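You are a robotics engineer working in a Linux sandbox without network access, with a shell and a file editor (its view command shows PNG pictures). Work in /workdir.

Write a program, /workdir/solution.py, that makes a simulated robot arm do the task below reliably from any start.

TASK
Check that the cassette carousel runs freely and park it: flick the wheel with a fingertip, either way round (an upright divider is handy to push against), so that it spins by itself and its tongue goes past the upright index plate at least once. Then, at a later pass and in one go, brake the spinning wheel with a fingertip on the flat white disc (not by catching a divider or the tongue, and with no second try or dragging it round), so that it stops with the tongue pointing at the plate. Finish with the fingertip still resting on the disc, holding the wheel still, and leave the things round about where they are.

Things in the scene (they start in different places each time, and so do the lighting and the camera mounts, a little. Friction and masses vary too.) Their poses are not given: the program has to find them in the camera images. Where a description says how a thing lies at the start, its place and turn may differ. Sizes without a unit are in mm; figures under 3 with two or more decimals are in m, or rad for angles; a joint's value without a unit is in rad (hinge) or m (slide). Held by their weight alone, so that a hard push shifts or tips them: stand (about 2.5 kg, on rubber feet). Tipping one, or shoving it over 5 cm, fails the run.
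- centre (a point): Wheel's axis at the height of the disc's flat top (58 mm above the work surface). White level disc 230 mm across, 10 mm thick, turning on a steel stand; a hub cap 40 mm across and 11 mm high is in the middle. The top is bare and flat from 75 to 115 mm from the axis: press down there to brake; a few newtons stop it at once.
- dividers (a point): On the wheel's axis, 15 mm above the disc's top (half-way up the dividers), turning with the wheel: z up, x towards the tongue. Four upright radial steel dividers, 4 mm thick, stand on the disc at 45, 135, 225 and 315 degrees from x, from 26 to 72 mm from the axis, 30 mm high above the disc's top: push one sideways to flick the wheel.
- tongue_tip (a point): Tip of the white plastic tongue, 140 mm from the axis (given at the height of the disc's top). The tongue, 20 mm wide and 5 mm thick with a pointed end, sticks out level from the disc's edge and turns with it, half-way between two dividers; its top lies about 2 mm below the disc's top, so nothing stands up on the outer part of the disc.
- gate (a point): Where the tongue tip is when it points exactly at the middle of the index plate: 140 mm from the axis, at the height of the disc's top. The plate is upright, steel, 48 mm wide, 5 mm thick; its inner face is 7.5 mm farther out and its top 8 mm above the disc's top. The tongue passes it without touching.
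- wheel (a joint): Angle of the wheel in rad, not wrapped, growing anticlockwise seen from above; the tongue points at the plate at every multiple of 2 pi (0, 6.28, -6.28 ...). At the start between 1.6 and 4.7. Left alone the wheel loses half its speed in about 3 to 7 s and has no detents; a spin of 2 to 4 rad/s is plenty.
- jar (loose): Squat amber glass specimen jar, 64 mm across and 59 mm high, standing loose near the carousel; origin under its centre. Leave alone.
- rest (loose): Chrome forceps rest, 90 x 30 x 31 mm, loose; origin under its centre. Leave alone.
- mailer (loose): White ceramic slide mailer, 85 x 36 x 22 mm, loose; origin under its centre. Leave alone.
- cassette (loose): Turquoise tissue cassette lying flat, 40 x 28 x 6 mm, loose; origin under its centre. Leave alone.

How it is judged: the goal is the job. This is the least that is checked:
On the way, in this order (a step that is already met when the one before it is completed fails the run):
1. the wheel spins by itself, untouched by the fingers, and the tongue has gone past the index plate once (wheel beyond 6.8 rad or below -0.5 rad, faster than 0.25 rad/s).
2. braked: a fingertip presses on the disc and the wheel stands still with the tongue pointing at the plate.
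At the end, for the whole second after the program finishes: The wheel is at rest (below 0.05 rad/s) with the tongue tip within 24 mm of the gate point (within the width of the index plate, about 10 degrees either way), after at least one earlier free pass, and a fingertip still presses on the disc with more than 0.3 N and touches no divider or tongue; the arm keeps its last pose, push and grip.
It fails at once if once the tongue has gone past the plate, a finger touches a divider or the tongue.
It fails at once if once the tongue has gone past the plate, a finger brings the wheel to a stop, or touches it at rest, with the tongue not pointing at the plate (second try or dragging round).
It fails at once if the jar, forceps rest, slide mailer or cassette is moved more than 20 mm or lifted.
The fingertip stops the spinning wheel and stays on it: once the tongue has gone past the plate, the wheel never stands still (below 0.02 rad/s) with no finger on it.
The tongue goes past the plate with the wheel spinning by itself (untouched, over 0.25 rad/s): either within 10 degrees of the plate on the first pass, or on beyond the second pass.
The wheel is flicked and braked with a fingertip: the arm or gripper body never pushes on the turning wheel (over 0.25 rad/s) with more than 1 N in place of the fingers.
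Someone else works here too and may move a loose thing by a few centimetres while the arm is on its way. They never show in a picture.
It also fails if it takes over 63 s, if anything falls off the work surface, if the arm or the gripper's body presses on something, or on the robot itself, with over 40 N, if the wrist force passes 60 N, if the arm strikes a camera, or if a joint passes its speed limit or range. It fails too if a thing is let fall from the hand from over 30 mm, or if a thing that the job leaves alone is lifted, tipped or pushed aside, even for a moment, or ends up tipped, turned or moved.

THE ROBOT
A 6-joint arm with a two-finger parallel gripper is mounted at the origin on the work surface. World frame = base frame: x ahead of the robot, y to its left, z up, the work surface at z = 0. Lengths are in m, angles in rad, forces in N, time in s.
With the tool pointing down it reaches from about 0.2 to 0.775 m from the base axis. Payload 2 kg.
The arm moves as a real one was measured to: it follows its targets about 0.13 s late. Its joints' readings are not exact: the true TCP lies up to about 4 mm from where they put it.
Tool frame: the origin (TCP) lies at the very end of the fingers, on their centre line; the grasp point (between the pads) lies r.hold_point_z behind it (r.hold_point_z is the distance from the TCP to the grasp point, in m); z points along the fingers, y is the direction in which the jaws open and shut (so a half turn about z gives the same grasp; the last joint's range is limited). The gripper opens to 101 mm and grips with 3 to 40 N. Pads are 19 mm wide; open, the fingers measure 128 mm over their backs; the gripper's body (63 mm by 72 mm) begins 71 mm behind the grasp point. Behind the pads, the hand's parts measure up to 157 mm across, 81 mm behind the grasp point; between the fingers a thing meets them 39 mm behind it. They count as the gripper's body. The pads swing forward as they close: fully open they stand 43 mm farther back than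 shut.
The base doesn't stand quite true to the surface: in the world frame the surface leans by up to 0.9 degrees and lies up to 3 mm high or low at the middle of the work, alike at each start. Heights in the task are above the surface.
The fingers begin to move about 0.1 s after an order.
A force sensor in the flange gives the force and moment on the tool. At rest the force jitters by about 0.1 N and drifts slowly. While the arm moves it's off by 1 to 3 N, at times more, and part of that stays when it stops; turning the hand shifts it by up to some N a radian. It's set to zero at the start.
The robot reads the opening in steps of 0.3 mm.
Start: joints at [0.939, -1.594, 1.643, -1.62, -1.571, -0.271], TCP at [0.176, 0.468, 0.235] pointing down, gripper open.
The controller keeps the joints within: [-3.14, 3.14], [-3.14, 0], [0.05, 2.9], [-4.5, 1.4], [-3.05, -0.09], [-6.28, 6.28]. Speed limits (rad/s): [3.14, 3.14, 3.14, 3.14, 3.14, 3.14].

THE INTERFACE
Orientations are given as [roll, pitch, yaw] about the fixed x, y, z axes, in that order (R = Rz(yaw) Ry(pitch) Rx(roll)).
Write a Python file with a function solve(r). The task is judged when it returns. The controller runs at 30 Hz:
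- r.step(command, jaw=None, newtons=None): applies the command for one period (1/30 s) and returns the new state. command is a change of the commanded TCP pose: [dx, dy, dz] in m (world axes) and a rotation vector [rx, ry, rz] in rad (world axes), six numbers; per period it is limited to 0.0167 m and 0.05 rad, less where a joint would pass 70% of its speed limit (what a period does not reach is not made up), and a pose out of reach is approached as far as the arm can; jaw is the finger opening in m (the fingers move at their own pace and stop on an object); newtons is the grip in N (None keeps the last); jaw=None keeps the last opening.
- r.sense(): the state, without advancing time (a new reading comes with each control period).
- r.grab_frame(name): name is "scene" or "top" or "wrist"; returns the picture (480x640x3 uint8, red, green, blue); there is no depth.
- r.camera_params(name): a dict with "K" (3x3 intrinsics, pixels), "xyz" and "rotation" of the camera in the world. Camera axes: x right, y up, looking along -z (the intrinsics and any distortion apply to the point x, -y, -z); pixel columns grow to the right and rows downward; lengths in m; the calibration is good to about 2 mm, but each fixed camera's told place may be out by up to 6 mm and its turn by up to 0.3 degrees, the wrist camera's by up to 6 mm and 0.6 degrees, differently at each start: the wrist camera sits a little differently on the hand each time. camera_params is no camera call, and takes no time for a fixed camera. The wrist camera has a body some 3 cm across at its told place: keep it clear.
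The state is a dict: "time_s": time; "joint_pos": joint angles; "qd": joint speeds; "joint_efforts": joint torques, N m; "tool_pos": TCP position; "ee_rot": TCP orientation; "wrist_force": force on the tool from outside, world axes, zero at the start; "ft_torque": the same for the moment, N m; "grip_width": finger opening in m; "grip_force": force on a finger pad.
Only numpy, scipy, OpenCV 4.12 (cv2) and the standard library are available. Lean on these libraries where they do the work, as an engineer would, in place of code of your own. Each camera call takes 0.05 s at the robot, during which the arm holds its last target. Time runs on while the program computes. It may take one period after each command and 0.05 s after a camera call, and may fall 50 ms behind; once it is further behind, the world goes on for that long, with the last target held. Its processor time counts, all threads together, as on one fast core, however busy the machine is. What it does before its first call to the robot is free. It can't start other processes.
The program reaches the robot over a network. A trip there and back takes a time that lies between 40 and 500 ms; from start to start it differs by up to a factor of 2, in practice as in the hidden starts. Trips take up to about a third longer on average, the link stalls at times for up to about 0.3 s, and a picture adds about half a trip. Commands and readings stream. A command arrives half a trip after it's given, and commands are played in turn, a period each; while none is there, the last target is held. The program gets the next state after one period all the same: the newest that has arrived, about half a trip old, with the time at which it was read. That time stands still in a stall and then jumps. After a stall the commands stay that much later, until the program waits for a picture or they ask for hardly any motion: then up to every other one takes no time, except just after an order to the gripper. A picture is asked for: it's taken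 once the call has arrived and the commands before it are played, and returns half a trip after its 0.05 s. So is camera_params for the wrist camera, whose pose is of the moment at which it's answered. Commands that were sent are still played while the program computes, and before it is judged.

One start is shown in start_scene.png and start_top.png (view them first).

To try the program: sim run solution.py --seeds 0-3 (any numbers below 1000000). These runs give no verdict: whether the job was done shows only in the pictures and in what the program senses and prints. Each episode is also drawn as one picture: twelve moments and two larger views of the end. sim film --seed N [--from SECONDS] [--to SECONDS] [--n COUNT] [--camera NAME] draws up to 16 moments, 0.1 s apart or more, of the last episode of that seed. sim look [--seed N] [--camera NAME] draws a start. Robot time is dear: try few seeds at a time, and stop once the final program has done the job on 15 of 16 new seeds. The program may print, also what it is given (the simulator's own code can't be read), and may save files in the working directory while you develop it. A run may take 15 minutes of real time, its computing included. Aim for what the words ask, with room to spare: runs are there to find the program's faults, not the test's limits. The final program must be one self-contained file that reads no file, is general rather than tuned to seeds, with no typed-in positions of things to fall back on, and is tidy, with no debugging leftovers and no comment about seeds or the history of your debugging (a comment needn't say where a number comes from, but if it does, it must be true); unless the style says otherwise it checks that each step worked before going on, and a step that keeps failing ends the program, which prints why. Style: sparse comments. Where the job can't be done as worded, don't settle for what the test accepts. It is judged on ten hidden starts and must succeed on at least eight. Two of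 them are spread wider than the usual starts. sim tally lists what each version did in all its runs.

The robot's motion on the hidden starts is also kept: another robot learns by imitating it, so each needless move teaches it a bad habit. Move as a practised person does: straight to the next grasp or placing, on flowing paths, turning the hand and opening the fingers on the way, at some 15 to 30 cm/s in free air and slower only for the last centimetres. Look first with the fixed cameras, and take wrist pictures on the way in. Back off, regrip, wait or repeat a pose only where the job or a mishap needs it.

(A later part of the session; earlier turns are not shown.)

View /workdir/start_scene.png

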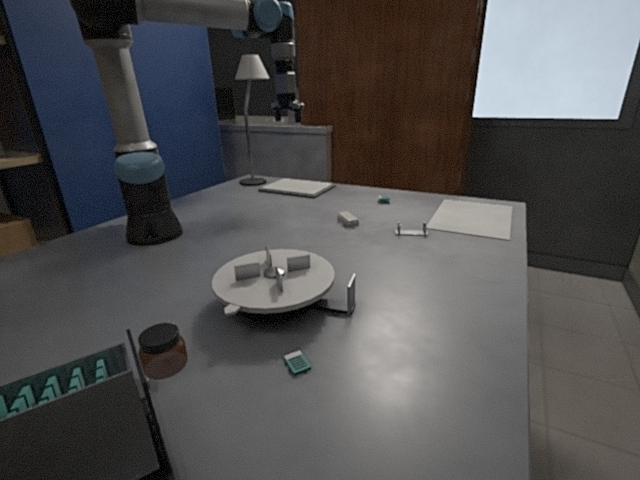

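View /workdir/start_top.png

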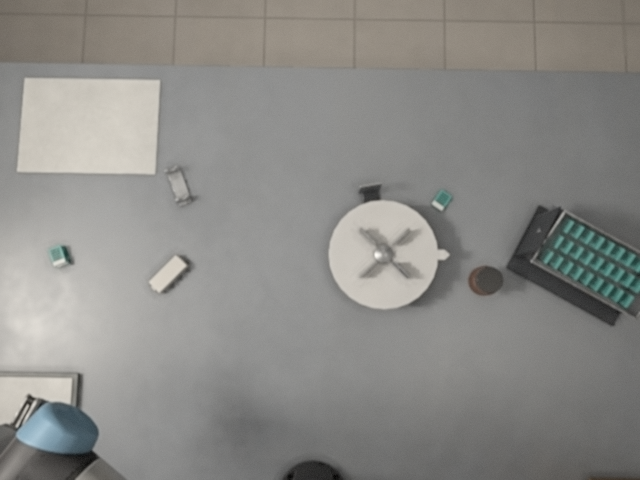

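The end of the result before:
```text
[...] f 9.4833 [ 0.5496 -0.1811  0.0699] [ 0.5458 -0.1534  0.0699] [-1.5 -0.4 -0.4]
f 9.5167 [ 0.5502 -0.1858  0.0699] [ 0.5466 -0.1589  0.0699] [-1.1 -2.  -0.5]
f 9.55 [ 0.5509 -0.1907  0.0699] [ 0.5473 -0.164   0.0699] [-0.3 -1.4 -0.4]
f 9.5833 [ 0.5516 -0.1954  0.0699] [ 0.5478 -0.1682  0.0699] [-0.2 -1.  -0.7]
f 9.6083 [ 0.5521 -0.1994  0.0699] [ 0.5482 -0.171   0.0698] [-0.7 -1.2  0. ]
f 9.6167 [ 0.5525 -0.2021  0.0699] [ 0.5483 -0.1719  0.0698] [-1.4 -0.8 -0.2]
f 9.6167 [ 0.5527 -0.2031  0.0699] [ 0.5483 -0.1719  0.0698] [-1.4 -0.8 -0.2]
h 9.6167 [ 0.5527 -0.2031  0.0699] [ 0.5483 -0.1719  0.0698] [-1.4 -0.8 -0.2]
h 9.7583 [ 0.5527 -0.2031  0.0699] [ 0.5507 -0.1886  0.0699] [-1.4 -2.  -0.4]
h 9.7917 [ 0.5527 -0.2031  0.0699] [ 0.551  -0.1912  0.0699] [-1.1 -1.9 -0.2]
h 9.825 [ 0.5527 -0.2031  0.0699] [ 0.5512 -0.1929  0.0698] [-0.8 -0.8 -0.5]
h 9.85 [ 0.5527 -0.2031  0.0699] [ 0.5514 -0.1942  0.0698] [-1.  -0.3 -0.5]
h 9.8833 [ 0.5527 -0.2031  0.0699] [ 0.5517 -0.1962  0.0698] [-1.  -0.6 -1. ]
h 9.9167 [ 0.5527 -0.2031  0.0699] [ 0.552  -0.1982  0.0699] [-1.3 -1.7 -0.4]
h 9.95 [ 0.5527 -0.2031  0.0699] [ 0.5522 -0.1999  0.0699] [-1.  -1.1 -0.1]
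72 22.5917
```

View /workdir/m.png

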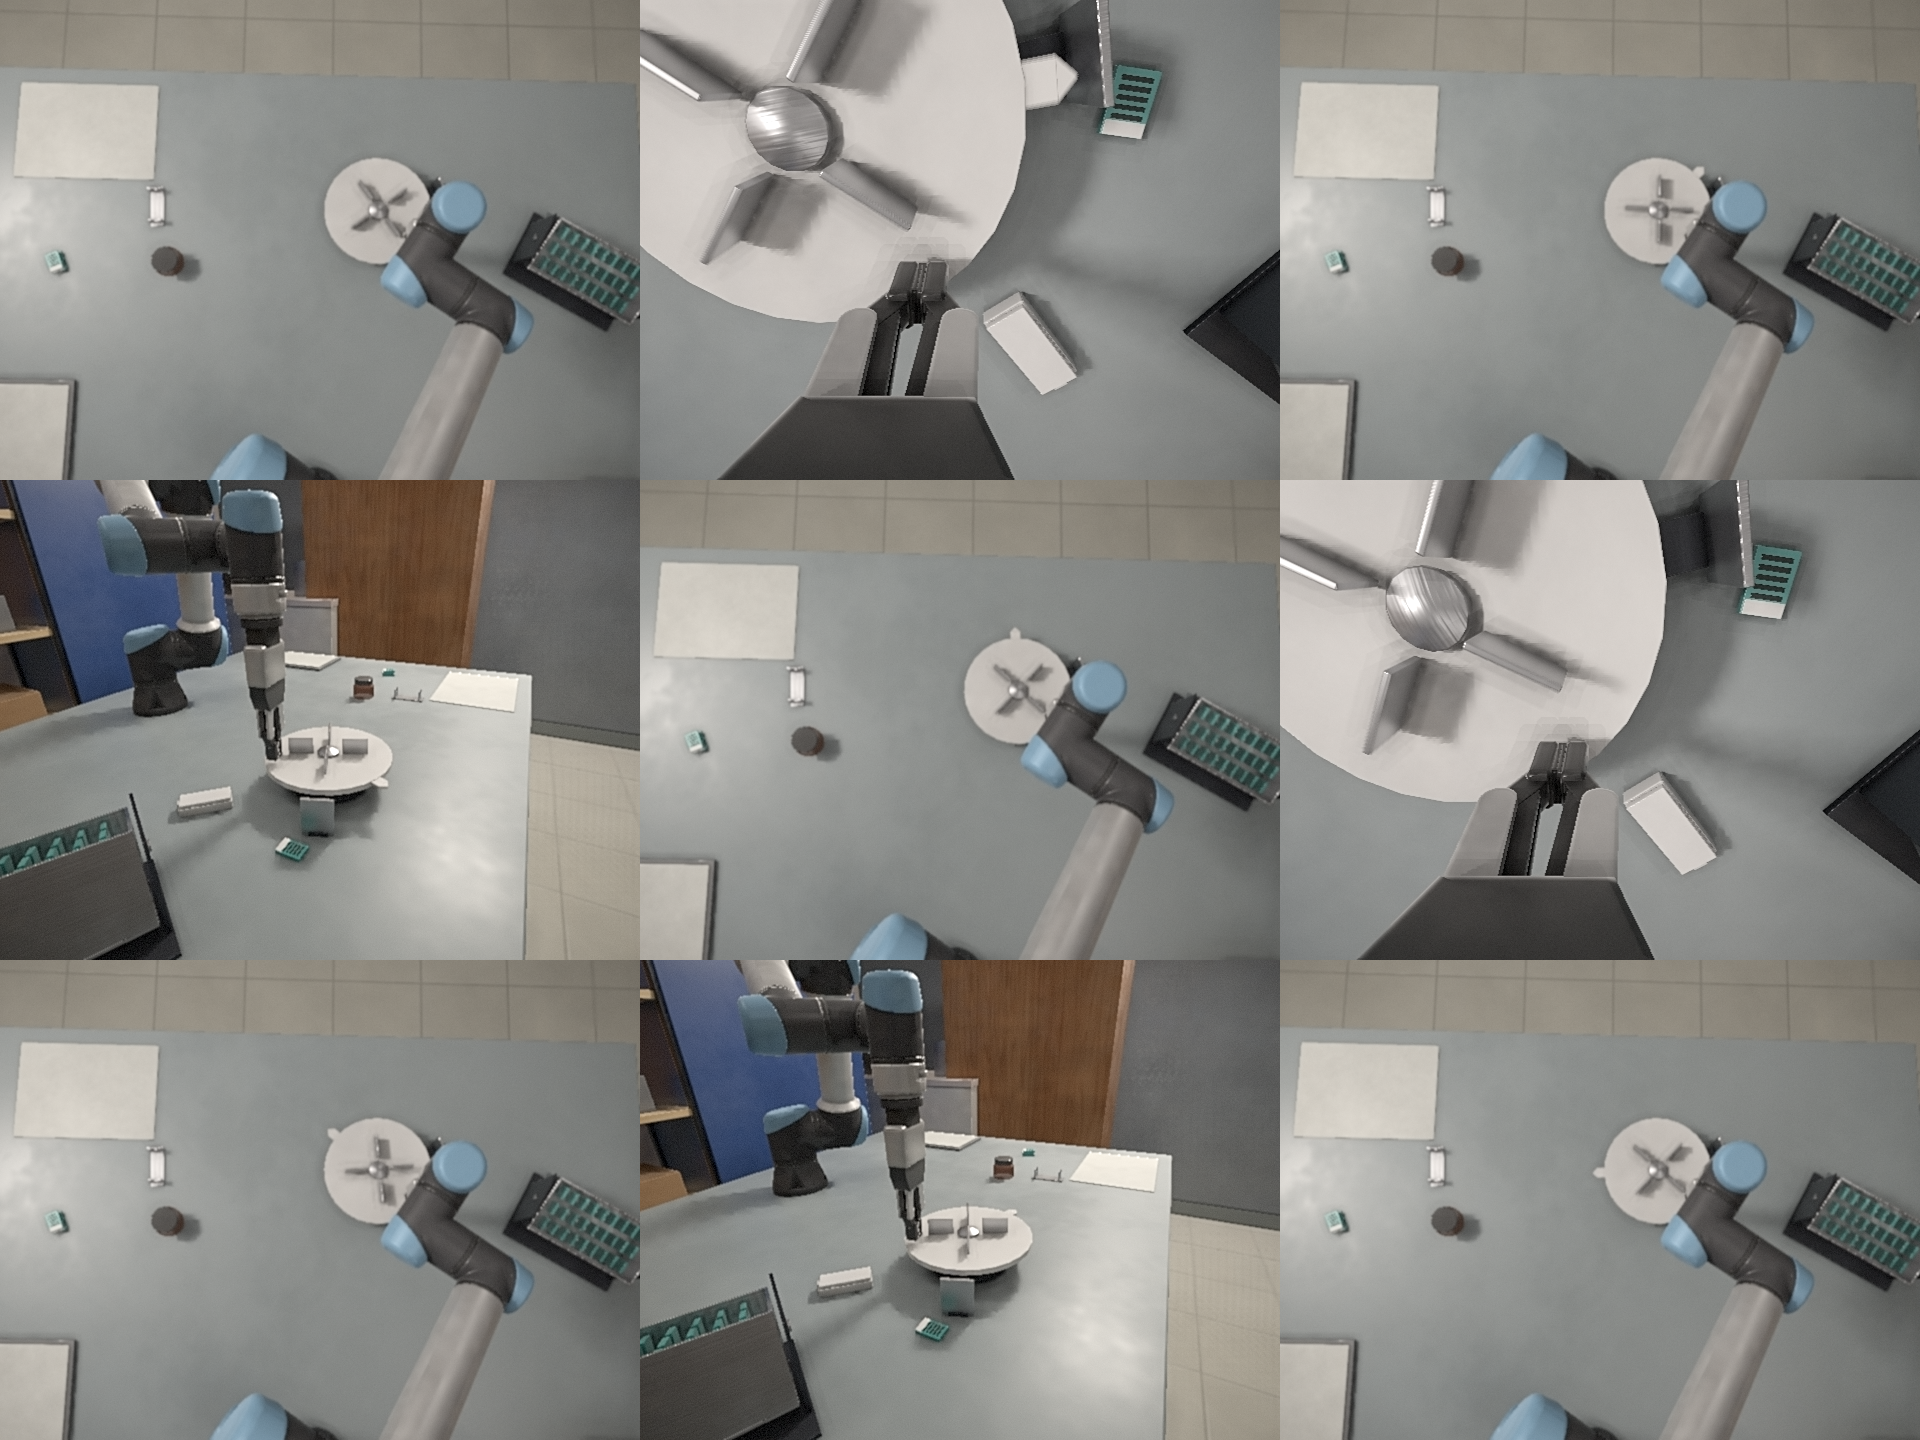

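```bash
cd /workdir; cat > v2.py <<'E'
import numpy as np, cv2, pickle, glob
np.set_printoptions(precision=3,suppress=True,linewidth=150)
from scipy.spatial.transform import Rotation as Ro
from scipy.ndimage import gaussian_filter1d as gf
from scipy.optimize import least_squares
def proj(c,P):
    R=Ro.from_euler('xyz',c['rotation']).as_matrix(); q=(np.asarray(P)-c['xyz'])@R*[1,-1,-1]
    return (q@c['K'].T)[...,:2]/q[...,2:]
T=[]
for f in sorted(glob.glob('d/s_*.pkl')):
    o=pickle.load(open(f,'rb')); c,im=o['wrist']; s=o['s']
    R=Ro.from_euler('xyz',s['ee_rot']).as_matrix()
    pts=proj(c,s['tool_pos']+np.array([[.0095,-.0125,0],[.0095,.0125,0],[0,0,0]])@R.T); print(c['K'][0],c['K'][1],pts.ravel())
    z=cv2.resize(im[220:320,225:335],None,fx=5,fy=5,interpolation=cv2.INTER_CUBIC)
    for p in pts: cv2.circle(z,tuple(np.int32((p-[225,220]+.5)*5)),3,(255,0,0),-1)
    T.append(z)
    if '392663' in f: top=o['top'][0]
cv2.imwrite('m.png',np.vstack([np.hstack(T[:3]),np.hstack(T[3:])])[...,::-1])
L,F=pickle.load(open('d/e2.pkl','rb'))
print([(l[0],l[1],round((l[3][2]-l[2][2])*1e3,2)) for l in L if l[0]=='p'][::3])
u,v=377.5,210.5
R=Ro.from_euler('xyz',top['rotation']).as_matrix(); d=R@(np.linalg.solve(top['K'],[u,v,1])*[1,-1,-1]); C=top['xyz']+d*(0.058-top['xyz'][2])/d[2]
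A=np.radians(np.arange(0,360.,.5)); p=proj(top,C+0.126*np.c_[np.cos(A),np.sin(A),0*A]).astype(np.float32)
P=np.array([cv2.remap(f[2][...,1],p[None,:,0],p[None,:,1],1)[0] for f in F if f[0]=='top'],float); t=np.array([f[1] for f in F if f[0]=='top'])
P=gf(P-np.median(P,0),5,axis=1,mode='wrap'); ok=P.max(1)>30; th=A[P.argmax(1)][ok]; t=t[ok]
th=th[0]+np.r_[0,np.cumsum(np.diff(th)%(2*np.pi))]; t=t-9.26
def m(x): return x[0]+(x[1]+x[3]/x[2])*(1-np.exp(-x[2]*t))/x[2]-x[3]/x[2]*t
q=least_squares(lambda x:m(x)-th,[th[0],2,.15,0.01],loss='soft_l1',f_scale=.02); print(q.x,q.fun,t,th)
E
python3 v2.py
```

View /workdir/m.png

```text
[363.712   0.    323.128] [  0.    363.712 242.386] [256.245 252.67  303.641 252.653 280.805 268.591]
[363.712   0.    323.128] [  0.    363.712 242.386] [256.246 252.67  303.642 252.654 280.806 268.592]
[363.712   0.    323.128] [  0.    363.712 242.386] [256.246 252.666 303.642 252.65  280.806 268.588]
[363.712   0.    323.128] [  0.    363.712 242.386] [256.25  252.666 303.646 252.65  280.809 268.588]
[363.712   0.    323.128] [  0.    363.712 242.386] [256.24  252.669 303.636 252.653 280.8   268.591]
[363.712   0.    323.128] [  0.    363.712 242.386] [256.242 252.67  303.638 252.653 280.802 268.591]
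[('p', 4.4333, np.float64(0.49)), ('p', 4.55, np.float64(0.58)), ('p', 4.6583, np.float64(0.8)), ('p', 4.7333, np.float64(0.95)), ('p', 4.7333, np.float64(1.35)), ('p', 4.9583, np.float64(1.01)), ('p', 5.0583, np.float64(1.27)), ('p', 5.15, np.float64(1.38)), ('p', 5.25, np.float64(1.4)), ('p', 5.3583, np.float64(1.37)), ('p', 5.4417, np.float64(1.44)), ('p', 5.5583, np.float64(1.37)), ('p', 5.6417, np.float64(1.44)), ('p', 5.75, np.float64(1.41)), ('p', 5.85, np.float64(1.41)), ('p', 5.95, np.float64(1.42)), ('p', 6.05, np.float64(1.41)), ('p', 6.15, np.float64(1.41)), ('p', 6.25, np.float64(1.41)), ('p', 6.35, np.float64(1.4)), ('p', 6.45, np.float64(1.41)), ('p', 6.5417, np.float64(1.44)), ('p', 6.6583, np.float64(1.37)), ('p', 6.75, np.float64(1.4)), ('p', 6.85, np.float64(1.41)), ('p', 6.95, np.float64(1.4)), ('p', 7.05, np.float64(1.41)), ('p', 7.15, np.float64(1.41)), ('p', 7.25, np.float64(1.41)), ('p', 7.35, np.float64(1.41)), ('p', 7.4583, np.float64(1.52))]
[2.077 3.033 0.12  0.042] [ 0.019  0.002 -0.007 -0.003 -0.023  0.009 -0.045 -0.003  0.01  -0.035  0.021 -0.006  0.015  0.013  0.023  0.009 -0.081  0.005 -0.003 -0.006 -0.004
  0.005 -0.009 -0.007 -0.001 -0.003  0.007  0.005  0.004] [ 1.223  1.557  1.898  2.223  2.565  2.932  3.94   4.29   4.64   4.965  5.34   5.657  6.007  6.357  6.715  7.057  8.923  9.265  9.607 10.082 10.44
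 10.79  11.107 11.44  11.79  12.148 12.482 12.832 13.165] [ 5.48   6.336  7.165  7.906  8.674  9.407 11.371 11.929 12.488 13.038 13.535 14.006 14.451 14.896 15.315 15.717 17.584 17.767 18.029 18.361 18.588
 18.788 18.98  19.155 19.321 19.487 19.618 19.757 19.879]
```

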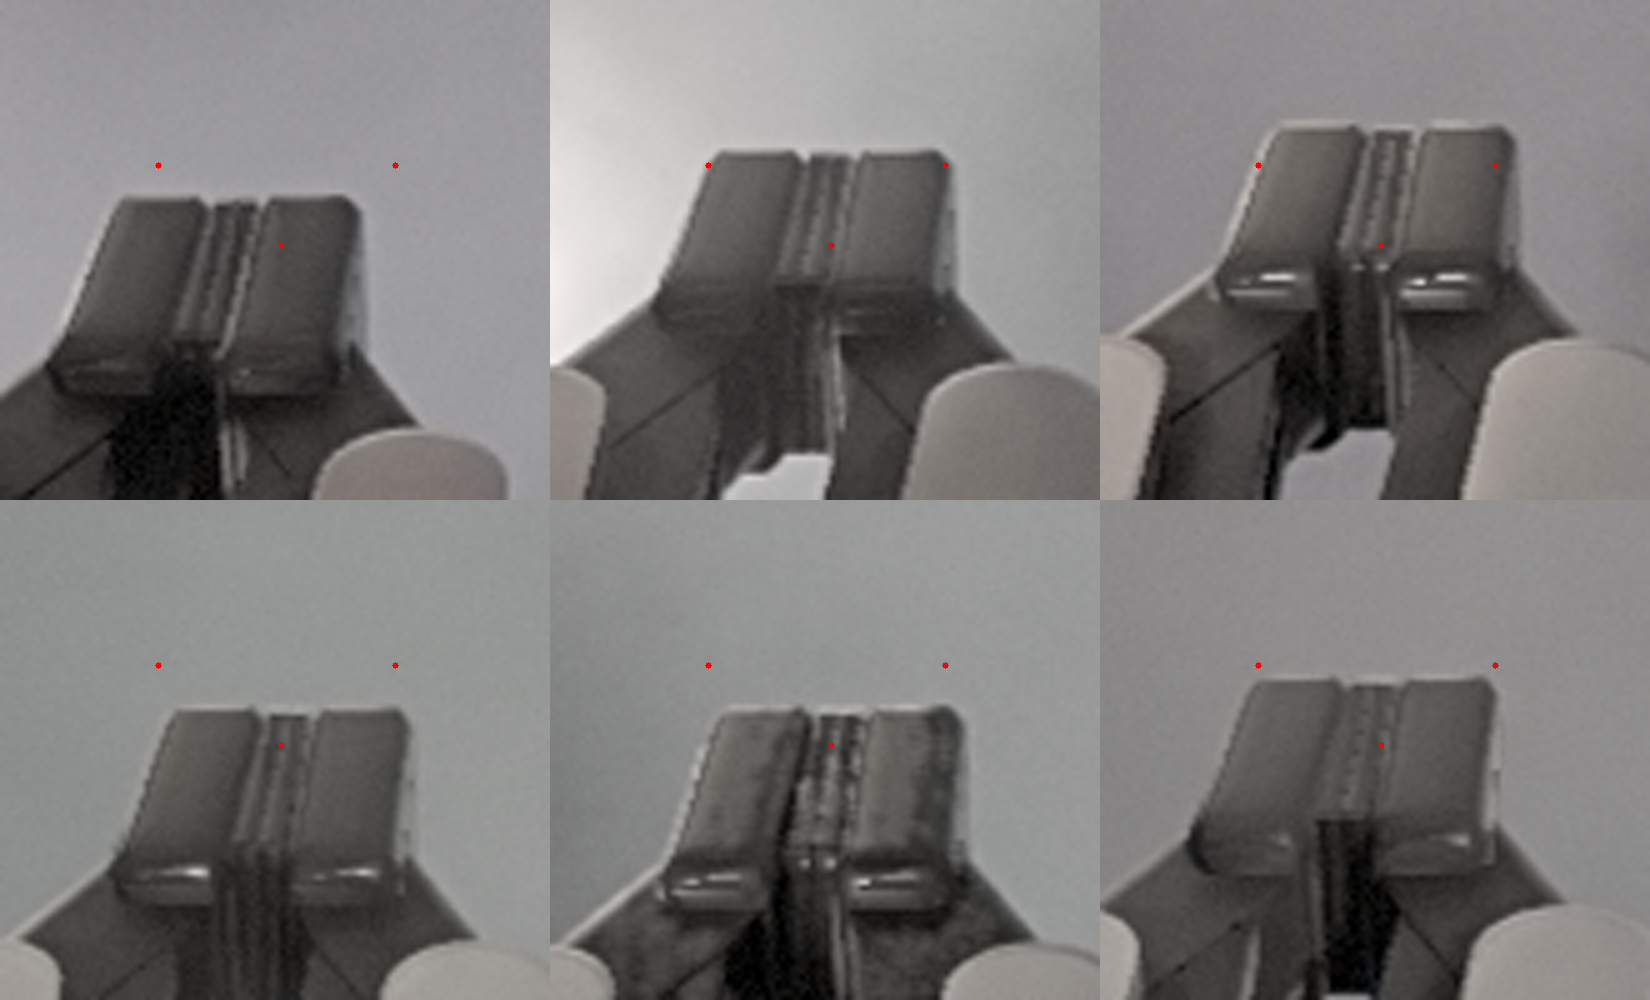

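```bash
cd /workdir; rm d/e.pkl; cat > solution.py <<'E'
"""Flick the carousel, watch it coast, and brake it with the tongue at the index plate.

The shut fingers first feel the disc's height at the spot where they will brake. The wrist
camera, hanging outside the rim, then sees both the plate and the tongue's way towards it.
"""
import cv2
import numpy as np
from scipy.ndimage import gaussian_filter1d, uniform_filter1d
from scipy.optimize import least_squares
from scipy.spatial.transform import Rotation

DT = 1 / 30
TURN = 2 * np.pi
UP = np.array([0.0, 0.0, 1.0])

DISC_Z, DISC_R = 0.058, 0.115
PLATE_IN, PLATE_OUT, PLATE_HALF, PLATE_TOP = 0.1475, 0.1525, 0.024, 0.008
TONGUE_WIDTH = 0.020
TIP_X, TIP_Y = 0.0095, 0.0125    # half sizes of the shut fingertips
PARK_TOLERANCE = np.radians(10)

BRAKE_R = 0.097                  # where the fingertip lands, from the axis
FLICK_R = 0.052                  # how near the flick's straight stroke passes the axis
LOOK_HEIGHT, FLICK_HEIGHT, CLEAR_HEIGHT, HOVER_HEIGHT = 0.048, 0.011, 0.044, 0.003
PRESS_DEPTH = 0.0008
BRAKE_LAG = 0.21                 # from the press reaching the arm to the wheel standing
HOLD_FORCE = 5.0
STIFFNESS = 14000.0              # of the arm pressing down, N/m
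SLOWEST_PASS = 0.35
LAST_BRAKE_TIME = 56.0

RING = np.arange(720) * TURN / 720


class Failed(Exception):
    pass


class Missed(Failed):
    """The tongue has not passed the plate, so the job may be started over."""


def wrap(angle):
    return (angle + np.pi) % TURN - np.pi


def radial(angle):
    angle = np.asarray(angle, float)
    return np.stack([np.cos(angle), np.sin(angle), np.zeros_like(angle)], -1)


def tangent(angle):
    return radial(np.asarray(angle) + np.pi / 2)


def ease(x):
    x = np.clip(x, 0, 1)
    return x * x * (3 - 2 * x)


def matrix(rpy):
    return Rotation.from_euler("xyz", rpy).as_matrix()


class View:
    """A grey picture with the pose it was taken from."""

    def __init__(self, picture, K, xyz, rot):
        self.grey = cv2.cvtColor(picture, cv2.COLOR_RGB2GRAY).astype(np.float32)
        self.K, self.xyz, self.axes = np.asarray(K), np.asarray(xyz), rot * [1, -1, -1]

    def project(self, points):
        p = (points - self.xyz) @ self.axes @ self.K.T
        return p[..., :2] / p[..., 2:]

    def on_plane(self, pixels, z):
        pixels = np.asarray(pixels, float)
        rays = np.insert(pixels, 2, 1, axis=-1) @ np.linalg.inv(self.K).T @ self.axes.T
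        return self.xyz + rays * (z - self.xyz[2]) / rays[..., 2:]

    def at(self, pixels):
        """Brightness at the pixels, NaN outside the picture."""
        grid = pixels.reshape(len(pixels), -1, 2).astype(np.float32)
        values = cv2.remap(self.grey, grid, None, cv2.INTER_LINEAR, borderValue=np.nan)
        return values.reshape(pixels.shape[:-1])

    def sample(self, points):
        return self.at(self.project(points))

    def ring(self, centre, inner, outer, angles=RING):
        radii = np.linspace(inner, outer, 6)[:, None, None]
        return self.sample(centre + radii * radial(angles)).mean(0)


class Arm:
    """The commanded pose (tool pointing down) and the newest state."""

    def __init__(self, r):
        self.r = r
        self.state = r.sense()
        self.pos = np.array(self.state["tool_pos"])
        self.yaw = self.state["ee_rot"][2]
        wrist = r.camera_params("wrist")
        tool = matrix(self.state["ee_rot"])
        self.K = wrist["K"]
        self.eye_xyz = tool.T @ (wrist["xyz"] - self.pos)
        self.eye_rot = tool.T @ matrix(wrist["rotation"])

    @property
    def time(self):
        return self.state["time_s"]

    @property
    def force(self):
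        return self.state["wrist_force"][2]

    def step(self, pos, yaw=None):
        yaw = self.yaw if yaw is None else yaw
        self.state = self.r.step([*(pos - self.pos), 0, 0, yaw - self.yaw], jaw=0.0, newtons=40)
        self.pos, self.yaw = np.array(pos), yaw

    def glide(self, points, seconds, yaw=None):
        """Follow the Bezier curve from here through the control points, easing in and out."""
        control = np.array([self.pos, *points])
        first, last = self.yaw, self.yaw if yaw is None else yaw
        n = int(np.ceil(seconds / DT))
        for x in ease(np.arange(1, n + 1) / n):
            p = control
            while len(p) > 1:
                p = p[:-1] + x * np.diff(p, axis=0)
            self.step(p[0], first + x * (last - first))

    def settle(self, within):
        for _ in range(45):
            if np.linalg.norm(self.state["tool_pos"] - self.pos) < within:
                return
            self.step(self.pos)
        raise Failed("the arm does not reach its target")

    def look(self, name="wrist"):
        picture = self.r.grab_frame(name)
        self.state = self.r.sense()
        if name != "wrist":
            cam = self.r.camera_params(name)
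            return View(picture, cam["K"], cam["xyz"], matrix(cam["rotation"]))
        tool = matrix(self.state["ee_rot"])
        return View(picture, self.K, self.state["tool_pos"] + tool @ self.eye_xyz, tool @ self.eye_rot)

    def align_eye(self, view):
        """Correct the wrist camera's told place by where it sees the fingertips."""
        tool, tcp = matrix(self.state["ee_rot"]), self.state["tool_pos"]
        x = np.linspace(0, 1, 20)[:, None]
        front = [TIP_X, 0, 0] + (2 * x - 1) * [0, TIP_Y - 0.002, 0]
        side = [TIP_X, TIP_Y, -0.002] + x * [0, 0, -0.018]
        edges = [(front, [0, -1.5]), (side, [1.5, 0]), (side * [1, -1, 1], [-1.5, 0])]
        span = np.arange(-22, 22.1, 0.5)
        shifts = np.stack(np.meshgrid(span, span), -1).reshape(-1, 1, 2)
        contrast = []
        for points, out in edges:
            pixels = view.project(tcp + points @ tool.T) + shifts
            contrast.append(np.log((view.at(pixels + out) + 20) / (view.at(pixels - out) + 20)).mean(1))
        best = np.argmax(np.sum(contrast, axis=0))
        if np.mean(contrast, axis=0)[best] < 0.15:
            raise Failed("the wrist camera does not see the shut fingertips")
        depth = (tcp - view.xyz) @ view.axes[:, 2]
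        offset = -view.axes[:, :2] @ shifts[best, 0] * depth / self.K[0][0]
        self.eye_xyz = self.eye_xyz + tool.T @ offset
        view.xyz = view.xyz + offset


def find_disc(view, around, reach):
    """Centre of the best bright circle of the disc's size within reach of a point."""
    cell = 0.0025
    n = int(DISC_R / cell) + 3
    span = np.arange(-n - int(reach / cell), n + int(reach / cell) + 1) * cell
    x, y = np.meshgrid(span, span)
    plan = cv2.GaussianBlur(view.sample(around + np.stack([x, y, 0 * x], -1)), (0, 0), 1.0)
    gy, gx = np.nan_to_num(np.gradient(plan))
    norm = np.hypot(gx, gy) + 3
    v, u = np.mgrid[-n:n + 1, -n:n + 1].astype(np.float32)
    rho = np.hypot(u, v) + 1e-6
    band = np.exp(-0.5 * (rho - DISC_R / cell) ** 2) / rho
    score = sum(cv2.matchTemplate(g / norm, -w * band, cv2.TM_CCORR) for g, w in ((gx, u), (gy, v)))
    row, col = np.unravel_index(np.argmax(score), score.shape)
    return around + [span[col + n], span[row + n], 0]


def fit_rim(view, centre, free_height=False):
    """Refine the disc's centre on its rim."""
    angles = RING[::4]
    dims = 3 if free_height else 2
    for window in (0.010, 0.004):
        radii = DISC_R + np.arange(-window, window, 0.00025)
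        profile = view.sample(centre + radii[:, None] * radial(angles)[:, None])
        slope = gaussian_filter1d(profile, 2, axis=1, order=1, mode="nearest")
        seen = np.nan_to_num(slope.min(1)) < -0.6
        pixels = view.project(centre + radii[slope[seen].argmin(1), None] * radial(angles[seen]))
        if len(pixels) < 50:
            raise Missed("the disc's rim is not in the picture")

        def misfit(x):
            c = np.r_[x, centre[dims:]]
            return np.linalg.norm(view.on_plane(pixels, c[2]) - c, axis=1) - DISC_R

        fit = least_squares(misfit, centre[:dims], loss="cauchy", f_scale=0.0006, x_scale=0.01)
        centre = np.r_[fit.x, centre[dims:]]
    if np.sum(np.abs(fit.fun) < 0.0015) < 50:
        raise Missed("no round disc in the picture")
    return centre


def bar_contrast(profile, width):
    """How much brighter than both its flanks a bar of this angular width is, round the ring."""
    n = int(width / RING[1])
    mean = uniform_filter1d(profile, n, mode="wrap")
    flank = uniform_filter1d(profile, n // 2, mode="wrap")
    return mean - np.maximum(np.roll(flank, n), np.roll(flank, -n))


def survey(view):
    """Wheel centre, tongue bearing and plate bearing from the top camera."""
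    centre = fit_rim(view, find_disc(view, view.on_plane(view.K[:2, 2], DISC_Z), 0.4))
    bright = bar_contrast(view.ring(centre, 0.120, 0.131), TONGUE_WIDTH / 0.125)
    tongue = RING[np.argmax(bright)]
    # The plate stands on a dark bracket that runs along the work surface.
    dark = bar_contrast(-np.log(view.ring(centre - 0.052 * UP, 0.128, 0.144) + 10), 0.22)
    dark[np.abs(wrap(RING - tongue)) < 0.6] = 0
    if not (bright.max() > 8 and dark.max() > 0.1):
        raise Failed("the top camera does not show the tongue and the index plate")
    return centre, tongue, RING[np.argmax(dark)]


def fit_plate(view, centre, guess):
    """Bearing at which the plate's outline best matches the picture's edges."""
    bearings = guess + np.radians(np.arange(-20, 20.1, 0.25))
    frames = np.stack([radial(bearings), tangent(bearings), np.tile(UP, (len(bearings), 1))], 1)
    near, far = PLATE_IN, PLATE_OUT
    if (view.xyz - centre) @ radial(guess) > PLATE_IN:
        near, far = far, near
    edges = [([r, -PLATE_HALF, PLATE_TOP], [r, PLATE_HALF, PLATE_TOP]) for r in (near, far)]
    for y in (-PLATE_HALF, PLATE_HALF):
        edges += [([near, y, PLATE_TOP], [far, y, PLATE_TOP]), ([near, y, PLATE_TOP], [near, y, -0.04])]
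    score = np.zeros(len(bearings))
    for a, b in edges:
        pixels = view.project(centre + np.linspace(a, b, 16) @ frames)
        along = pixels[:, -1:] - pixels[:, :1]
        across = along[..., ::-1] * [1, -1] / np.linalg.norm(along, axis=-1, keepdims=True)
        jump = np.nan_to_num(view.at(pixels + 1.2 * across) - view.at(pixels - 1.2 * across))
        score += np.abs(np.tanh(jump / 20).mean(1))
    score = gaussian_filter1d(score, 1.5)
    if score.max() < np.median(score) + 0.6:
        raise Missed("the wrist camera does not show the index plate")
    return bearings[np.argmax(score)]


def choose_spot(centre, tongue, gate):
    """Direction of spin, and the bearing between two dividers at which the finger lands."""
    options = []
    for spin in (1, -1):
        for bearing in tongue + np.arange(4) * TURN / 4:
            before_gate = spin * wrap(gate - bearing)
            if np.radians(5) < before_gate < np.radians(100):
                reach = np.linalg.norm((centre + BRAKE_R * radial(bearing))[:2])
                cost = 60 * max(reach - 0.68, 0) + abs(wrap(bearing - 1.0)) + 0.3 * (spin * (gate - tongue) % TURN)
                options.append((cost, spin, wrap(bearing)))
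    return min(options)[1:]


def touch_disc(arm):
    """Creep down until the disc pushes back; returns its height as the arm reads it."""
    floor = arm.pos[2] - 0.025
    forces = [arm.force]
    while arm.pos[2] > floor:
        # The target never leads by much, which bounds the force whatever the link does.
        z = max(arm.pos[2] - 0.006 * DT, arm.state["tool_pos"][2] - 0.0011)
        arm.step(np.r_[arm.pos[:2], z])
        push = arm.force - np.median(forces[-15:])
        if push > 2.2 and len(forces) > 5:
            return arm.state["tool_pos"][2] + push / 60000
        forces.append(arm.force)
    raise Failed("the fingertip does not meet the disc")


def flick(arm, centre, bearing, divider, spin, rate):
    """Strike the divider on a straight stroke, then swing back above the landing spot."""
    foot = divider + spin * np.radians(12)
    out, ahead = radial(foot), spin * tangent(foot)
    corner = -TIP_X * radial(arm.yaw) + spin * TIP_Y * tangent(arm.yaw)
    speed = rate * (FLICK_R + corner @ out)
    strike = centre + FLICK_R * out - (corner @ ahead) * ahead + FLICK_HEIGHT * UP
    start = arm.pos.copy()
    length = np.linalg.norm((strike - start)[:2])
    gone, v = 0.0, 0.0
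    while gone < length + 0.012:
        v = min(v + 1.2 * DT, speed)
        gone += v * DT
        p = start + (strike - start) * gone / length
        p[2] = start[2] + (strike[2] - start[2]) * ease(gone / 0.025)
        arm.step(p)
    struck = arm.time

    # The follow-through rises over the dividers before the next one comes round.
    spot = centre + BRAKE_R * radial(bearing)
    here, seconds = arm.pos.copy(), 1.0
    heading = (strike - start) * [1, 1, 0] / length
    n = round(seconds / DT)
    for x in np.arange(1, n + 1) / n:
        p = here + (spot - here) * ease((x - 0.1) / 0.9) + heading * speed * seconds * x * (1 - x) ** 3
        p[2] += (centre[2] + CLEAR_HEIGHT - p[2]) * ease(x / 0.25)
        p[2] += (centre[2] + 0.02 - p[2]) * ease((x - 0.75) / 0.25)
        arm.step(p)
    arm.glide([spot + HOVER_HEIGHT * UP], 0.3)
    return struck


class Tracker:
    """Follows the tongue in wrist pictures and fits a coasting law to it.

    Angles count from the plate in the direction of spin, with the first pass at 0. Pictures
    are stamped with the state's time when they were asked for: the request and a command
    travel the same way, so the link's delay drops out of the brake's timing.
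    """

    def __init__(self, centre, gate, spin, start, struck):
        self.centre, self.bearings = centre, gate + spin * RING
        self.start, self.struck = start, struck
        self.asked, self.answered, self.profiles = [], [], []
        self.law = None
        self.sightings = np.empty((0, 2))

    def profile(self, view):
        return np.nan_to_num(view.ring(self.centre - 0.002 * UP, 0.121, 0.129, self.bearings))

    def tongue_in(self, profile, background):
        width = TONGUE_WIDTH / 0.125
        contrast = bar_contrast(np.maximum(profile - background, 0), width)
        peak = np.argmax(contrast)
        if contrast[peak] < 12:
            return np.nan
        near = np.arange(-24, 25)
        now, before = np.take([profile, background], peak + near, axis=1, mode="wrap")
        cover = (now - before) / np.maximum(np.median(now[20:29]) - before, 12) > 0.5
        if not (0.75 < cover.sum() * RING[1] / width < 1.35 and now.min() > 0):
            return np.nan
        return (peak + near[cover].mean()) * RING[1]

    def watch(self, arm):
        self.asked.append(arm.time)
        self.profiles.append(self.profile(arm.look()))
        self.answered.append(arm.time)
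        if len(self.profiles) < 5:
            return
        if len(self.profiles) <= 20:
            self.background = np.median(self.profiles, axis=0)
            self.angles = [self.tongue_in(p, self.background) for p in self.profiles]
        else:
            self.angles.append(self.tongue_in(self.profiles[-1], self.background))
        loops = np.subtract(self.answered, self.asked)
        self.loop = np.median(loops)
        times = np.array(self.asked) + (loops - self.loop) / 2
        good = np.isfinite(self.angles) & (np.abs(loops - self.loop) < 0.02 + 0.2 * self.loop)
        self.sightings = np.c_[times, self.angles][good]
        if len(self.sightings) >= 6:
            self.fit()

    def angle(self, time, law=None):
        first, rate, drag, friction = self.law if law is None else law
        drift = friction / drag
        t = np.minimum(time - self.struck, np.log1p(rate / drift) / drag)
        return first - (rate + drift) * np.expm1(-drag * t) / drag - drift * t

    def speed(self, time):
        return (self.angle(time + 0.01) - self.angle(time - 0.01)) / 0.02

    def time_at(self, angle):
        times = self.struck + np.arange(0, 60, 0.02)
        return np.interp(angle, self.angle(times), times, right=np.inf)

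    def fit(self):
        times, angles = self.sightings.T
        if self.law is None or len(times) < 10:
            laws = [(0, rate, 0.14, 0.04) for rate in np.arange(0.1, 7, 0.05)]
            phases = [np.exp(1j * (angles - self.angle(times, law))).mean() for law in laws]
            best = np.argmax(np.abs(phases))
            self.law = np.array([self.start + wrap(np.angle(phases[best]) - self.start), *laws[best][1:]])
        # Timing jitter counts for more at speed, and old sightings matter less.
        noise = (0.006 + 0.012 * self.speed(times)) * (1 + 0.1 * (times[-1] - times))

        def misfit(law):
            return np.r_[wrap(angles - self.angle(times, law)) / noise, (law[2:] - [0.14, 0.04]) / [0.06, 0.03]]

        self.law = least_squares(misfit, self.law, loss="soft_l1", x_scale=[1, 1, 0.1, 0.1], max_nfev=15,
                                 bounds=([-np.inf, 0.01, 0.01, 0.001], [np.inf, 10, 1, 1])).x


def await_last_pass(arm, tracker):
    """Watch until the slowest safe pass is at hand; returns when to press."""
    while True:
        tracker.watch(arm)
        if tracker.law is None:
            if arm.time > tracker.struck + 8:
                raise Failed("the tongue does not come into view after the flick")
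            continue
        passes = max(1, np.ceil(tracker.angle(arm.time + BRAKE_LAG - 0.1) / TURN))
        due = tracker.time_at(passes * TURN)
        if not np.isfinite(due):
            if tracker.speed(arm.time) > 0.05:
                continue
            if tracker.angle(arm.time) < -0.3:
                raise Missed("the flick was too weak")
            raise Failed("the wheel ran down before a second pass")
        if due - BRAKE_LAG - arm.time > 1.5 * tracker.loop + DT:
            continue
        after = tracker.time_at((passes + 1) * TURN)
        coasts_on = np.isfinite(tracker.time_at((passes + 1) * TURN + 1.0))
        if coasts_on and after < LAST_BRAKE_TIME and tracker.speed(after) > SLOWEST_PASS:
            continue
        if arm.time - tracker.sightings[-1, 0] > 2.0:
            raise Failed("lost sight of the tongue")
        # A stalling link can only make the press late, so aim a little short.
        return tracker.time_at(passes * TURN - 0.025) - BRAKE_LAG


def brake(arm, surface, when):
    """Press on the disc at the given time, then hold it with a few newtons."""
    hover, free = arm.pos.copy(), [arm.force]
    clock, backlog = arm.time, 0.0
    while clock + backlog + DT <= when:
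        before = arm.time
        arm.step(hover)
        clock = max(clock + DT, arm.time - DT / 2)
        backlog = backlog + DT if arm.time == before else max(backlog - DT / 2, 0)
        free.append(arm.force)
    pressed = np.r_[hover[:2], surface - PRESS_DEPTH]
    arm.step(hover + (pressed - hover) * np.clip(1 - (when - clock - backlog) / DT, 0, 1))
    for _ in range(3):
        pushes = []
        for _ in range(14):
            arm.step(pressed)
            pushes.append(arm.force - np.median(free))
        push = np.mean(pushes[-3:])
        if abs(push - HOLD_FORCE) < 2.5:
            return
        pressed = pressed + UP * np.clip((push - HOLD_FORCE) / STIFFNESS, -0.0006, 0.0006)
    if push < 1.5:
        raise Failed("the fingertip does not press on the disc")


def land(arm, centre, tongue, gate):
    """Go to the wheel and feel the disc, following the stand if it has been moved."""
    spin, bearing = choose_spot(centre, tongue, gate)
    above = centre + BRAKE_R * radial(bearing) + LOOK_HEIGHT * UP
    seconds = max(np.linalg.norm(above - arm.pos) / 0.22, abs(bearing - arm.yaw) / 0.9, 1.5)
    arm.glide([(arm.pos + above) / 2 + 0.02 * UP, above + 0.05 * UP, above], seconds, bearing)
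    arm.settle(0.004)
    view = arm.look()
    arm.align_eye(view)
    centre = fit_rim(view, find_disc(view, centre, 0.07), free_height=True)
    for _ in range(3):
        turned = fit_plate(view, centre, gate) - gate
        tongue, gate, bearing = tongue + turned, gate + turned, bearing + turned
        spot = centre + BRAKE_R * radial(bearing)
        aside = np.linalg.norm((spot - arm.pos)[:2])
        arm.glide([np.r_[spot[:2], arm.pos[2]], spot + 0.008 * UP], 0.55 + 6 * aside)
        arm.settle(0.001)
        surface = touch_disc(arm)
        arm.glide([np.r_[spot[:2], surface + HOVER_HEIGHT]], 0.1)
        view = arm.look()
        seen = fit_rim(view, find_disc(view, centre, 0.07), free_height=True)
        moved = np.linalg.norm((seen - centre)[:2])
        if moved < 0.008:
            return view, seen, surface, spin, bearing, tongue, gate
        centre = seen
        arm.glide([arm.pos + CLEAR_HEIGHT * UP], 0.4)
    raise Failed("the stand keeps moving")


def park(arm):
    centre, tongue, gate = survey(arm.look("top"))
    view, seen, surface, spin, bearing, tongue, gate = land(arm, centre, tongue, gate)
    gate = fit_plate(view, seen, gate)
    # Slide along the line of sight past the fingertip on to the height that was felt.
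    sight = arm.pos - view.xyz
    centre = seen + sight * (surface - seen[2]) / sight[2]

    to_go = spin * (gate - tongue) % TURN
    landed = arm.pos - centre
    centre[:2] = centre[:2]
    struck = flick(arm, centre, np.arctan2(landed[1], landed[0]), bearing + spin * TURN / 8, spin,
                   rate=1.0 + 0.26 * (to_go + TURN))
    arm.settle(0.0006)
    tracker = Tracker(seen, gate, spin, -to_go, struck)
    brake(arm, surface, await_last_pass(arm, tracker))

    error = wrap(tracker.tongue_in(tracker.profile(arm.look()), tracker.background))
    if not abs(error) < PARK_TOLERANCE:
        raise Failed(f"the tongue did not stop at the plate ({np.degrees(error):.0f} degrees past it)")
    print(f"Parked with the tongue {np.degrees(error):+.1f} degrees from the middle of the plate.")


def solve(r):
    arm = Arm(r)
    home, home_yaw = arm.pos.copy(), arm.yaw
    for tries_left in (1, 0):
        try:
            return park(arm)
        except Failed as why:
            if not (tries_left and isinstance(why, Missed)):
                print(f"Stopped: {why}.")
                return
            print(f"Starting over: {why}.")
            arm.glide([np.r_[arm.pos[:2], home[2]], home], 3.0, home_yaw)
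E
cat > dev.py <<'E'
import sys, pickle, cv2, numpy as np, time, traceback
src=open('/workdir/solution.py').read()
S={'__name__':'sol'}; exec(compile(src,'solution.py','exec'),S)
np.set_printoptions(precision=4,suppress=True,linewidth=160)
def solve(r):
    O={'log':[],'fr':[],'ev':[]}
    class P:
        def __getattr__(s,n): return getattr(r,n)
        def step(s,c,**k):
            st=r.step(c,**k); O['log'].append((st['time_s'],np.array(c),st['tool_pos'],st['wrist_force'])); return st
    A=S['Arm']; lk=A.look; pics=[]
    def look(s,name='wrist'):
        t=s.time; v=lk(s,name); pics.append((name,t,s.time,v,s.state)); return v
    A.look=look
    def spy(n,show=True):
        f=S[n]
        def g(*a,**k):
            t=time.process_time(); x=f(*a,**k); O['ev'].append((n,r.sense()['time_s'],len(O['log']),x if n!='land' else x[1:]))
            if show: print(f"{r.sense()['time_s']:.2f} {n} ({time.process_time()-t:.3f})",x if n!='land' else x[1:],k if k else '')
            return x
        S[n]=g
    for n in 'survey choose_spot fit_rim fit_plate touch_disc flick await_last_pass brake'.split(): spy(n)
    T=S['Tracker']; ti=T.__init__; tr=[]
    def init(s,*a): ti(s,*a); tr.append(s)
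    T.__init__=init
    try: S['solve'](P())
    except Exception: traceback.print_exc()
    if tr and tr[-1].law is not None:
        k=tr[-1]; t,a=k.sightings.T; res=S['wrap'](a-k.angle(t)); w=[e[3] for e in O['ev'] if e[0]=='await_last_pass']
        print('law',k.law,'start',round(k.start,2),'n',len(t),len(k.profiles),'res',res.std().round(3),np.abs(res).max().round(3),'loop',k.loop.round(3))
        if w: print('pass',round(float(k.angle(w[0]+.2))/6.283,2),'speed',round(float(k.speed(w[0]+.2)),2))
        O['trk']=dict(k.__dict__)
    for i in range(10): st=r.step([0]*6)
    print('endF',st['wrist_force'].round(1))
    for n,t0,t1,v,st in pics:
        O['fr'].append((n,t0,t1,cv2.imencode('.jpg',v.grey.astype(np.uint8),[1,97])[1],v.K,v.xyz,v.axes,st))
    O['end']=cv2.imencode('.jpg',r.grab_frame('wrist')[...,::-1])[1]
    k=int(r.camera_params('top')['xyz'][0]*1e6); print('id',k)
    pickle.dump(O,open(f'/workdir/d/r_{k}.pkl','wb'))
E
cat > lib.py <<'E'
import pickle,glob,os,cv2,numpy as np
import solution as S
np.set_printoptions(precision=4,suppress=True,linewidth=160)
def view(f):
    v=S.View.__new__(S.View); v.grey=cv2.imdecode(f[3],0).astype(np.float32); v.K,v.xyz,v.axes=f[4:7]; return v
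def runs(n=None):
    fs=sorted(glob.glob('d/r_*.pkl'),key=os.path.getmtime)
    return [(f,pickle.load(open(f,'rb'))) for f in (fs[-n:] if n else fs)]
def grid(ims,w):
    ims=list(ims)+[np.zeros_like(ims[0])]*(-len(ims)%w)
    cv2.imwrite('m.png',np.vstack([np.hstack(ims[i:i+w]) for i in range(0,len(ims),w)]))
E
python3 - <<'E'
from lib import *
for f in sorted(glob.glob('d/s_*.pkl')):
    o=pickle.load(open(f,'rb')); c,im=o['top']
    v=S.View(im,c['K'],c['xyz'],S.matrix(c['rotation'])); C,t,g=S.survey(v); print(C,np.degrees([t,g]),S.choose_spot(C,t,g))
E
```

```text
[0.5739 0.0619 0.058 ] [172.5  25. ] (-1, np.float64(1.4398966328953229))
[0.591  0.0425 0.058 ] [159.5 322. ] (-1, np.float64(-0.3577924966588384))
[0.4685 0.0439 0.058 ] [ 77.5 335. ] (-1, np.float64(-0.21816615649929005))
[ 0.6094 -0.1224  0.058 ] [129.5 288. ] (1, np.float64(-2.452187599052033))
[ 0.6288 -0.0608  0.058 ] [167. 290.] (1, np.float64(-1.7976891295541595))
[ 0.476  -0.0104  0.058 ] [110.5   0. ] (-1, np.float64(0.3577924966588384))
```

```bash
cd /workdir; python3 - <<'E'
s=open('solution.py').read()
s=s.replace("""    seconds = max(np.linalg.norm(above - arm.pos) / 0.22, abs(bearing - arm.yaw) / 0.9, 1.5)
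""","""    turn = wrap(bearing - arm.yaw)
    seconds = max(np.linalg.norm(above - arm.pos) / 0.22, abs(turn) / 0.95, 1.5)
""").replace("above], seconds, bearing)","above], seconds, arm.yaw + turn)").replace("    centre[:2] = centre[:2]\n","")
open('solution.py','w').write(s)
E
sim run dev.py --seeds 2-3
cat > show.py <<'E'
from lib import *
import sys
ims=[]
for f,O in runs(int(sys.argv[1])):
    rims=[e[3] for e in O['ev'] if e[0]=='fit_rim']; pl=[e[3] for e in O['ev'] if e[0]=='fit_plate']
    for i in (1,2):
        if i>=len(O['fr']): ims.append(np.zeros((480,640,3),np.uint8)); continue
        v=view(O['fr'][i]); im=cv2.cvtColor(v.grey.astype(np.uint8),cv2.COLOR_GRAY2BGR)
        if i<len(rims):
            for p in v.project(rims[i]+.115*S.radial(S.RING[::10])): cv2.circle(im,tuple(np.int32(p+.5)),1,(0,0,255),-1)
        if i<=len(pl):
            g=pl[i-1]
            for r in (.1475,.1525):
              for y in(-.024,.024):
                for z in (.008,-.05): cv2.circle(im,tuple(np.int32(.5+v.project(rims[i]+r*S.radial(g)+y*S.tangent(g)+z*S.UP))),1,(0,255,0),-1)
        ims.append(im)
    ims.append(cv2.imdecode(O['end'],1))
grid(ims,3)
E
python3 show.py 2
```

View /workdir/m.png

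```text
seed 2: ran (22.79 s)
  peaks (forces smoothed over 0.04 s; joint_speed as a share of its limit): {'wrist_N': 7.37, 'joint_speed': 0.67}; upsets: ['stand was moved 19 mm at 2.7 s']
  printed:
    0.34 fit_rim (0.010) [ 0.6094 -0.1224  0.058 ] 
    0.34 survey (0.040) (array([ 0.6094, -0.1224,  0.058 ]), np.float64(2.2602013813326565), np.float64(5.026548245743669)) 
    0.34 choose_spot (0.001) (1, np.float64(-2.452187599052033)) 
    3.97 fit_rim (0.013) [ 0.6188 -0.1287  0.0542] {'free_height': True}
    3.97 fit_plate (0.003) 5.070181477043527 
    6.20 touch_disc (0.038) 0.05790784018951507 
    6.49 fit_rim (0.015) [ 0.6194 -0.1296  0.0574] {'free_height': True}
    6.49 fit_plate (0.003) 5.070181477043527 
    8.29 flick (0.047) 6.9917 {'rate': np.float64(3.352878364613556)}
    20.12 await_last_pass (0.514) 20.29140802788781 
    20.76 brake (0.010) None 
    Parked with the tongue -1.8 degrees from the middle of the plate.
    law [-2.6425  3.5346  0.1136  0.0505] start -2.77 n 41 65 res 0.011 0.026 loop 0.175
    pass 3.0 speed 0.41
    endF [-3.   0.2  7.1]
    id 392663
seed 3: ran (17.18 s)
  peaks (forces smoothed over 0.04 s; joint_speed as a share of its limit): {'wrist_N': 9.79, 'joint_speed': 0.29}; upsets: ['stand was moved 25 mm at 1.6 s']
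  printed:
    0.22 fit_rim (0.011) [ 0.4761 -0.0104  0.058 ] 
    0.22 survey (0.042) (array([ 0.4761, -0.0104,  0.058 ]), np.float64(1.9285888234537343), np.float64(0.0)) 
    0.22 choose_spot (0.001) (-1, np.float64(0.3577924966588384)) 
    3.17 fit_rim (0.012) [0.4627 0.0186 0.0618] {'free_height': True}
    3.17 fit_plate (0.003) 0.026179938779914945 
    6.44 touch_disc (0.064) 0.06103890760707212 
    6.74 fit_rim (0.013) [0.4625 0.0182 0.0637] {'free_height': True}
    6.74 fit_plate (0.002) 0.04799655442984406 
    8.57 flick (0.047) 7.2833 {'rate': np.float64(3.1293889538956816)}
    13.72 await_last_pass (0.214) 13.997933903316984 
    14.93 brake (0.030) None 
    Parked with the tongue -3.0 degrees from the middle of the plate.
    law [-1.7196  3.4535  0.1482  0.0396] start -1.91 n 16 27 res 0.009 0.018 loop 0.183
    pass 1.99 speed 1.07
    endF [-2.3 -2.5  5.5]
    id 405699
seed 2 drawn, picture: /workdir/pics/film_10_2.png
seed 3 drawn, picture: /workdir/pics/film_10_3.png
2 run
```

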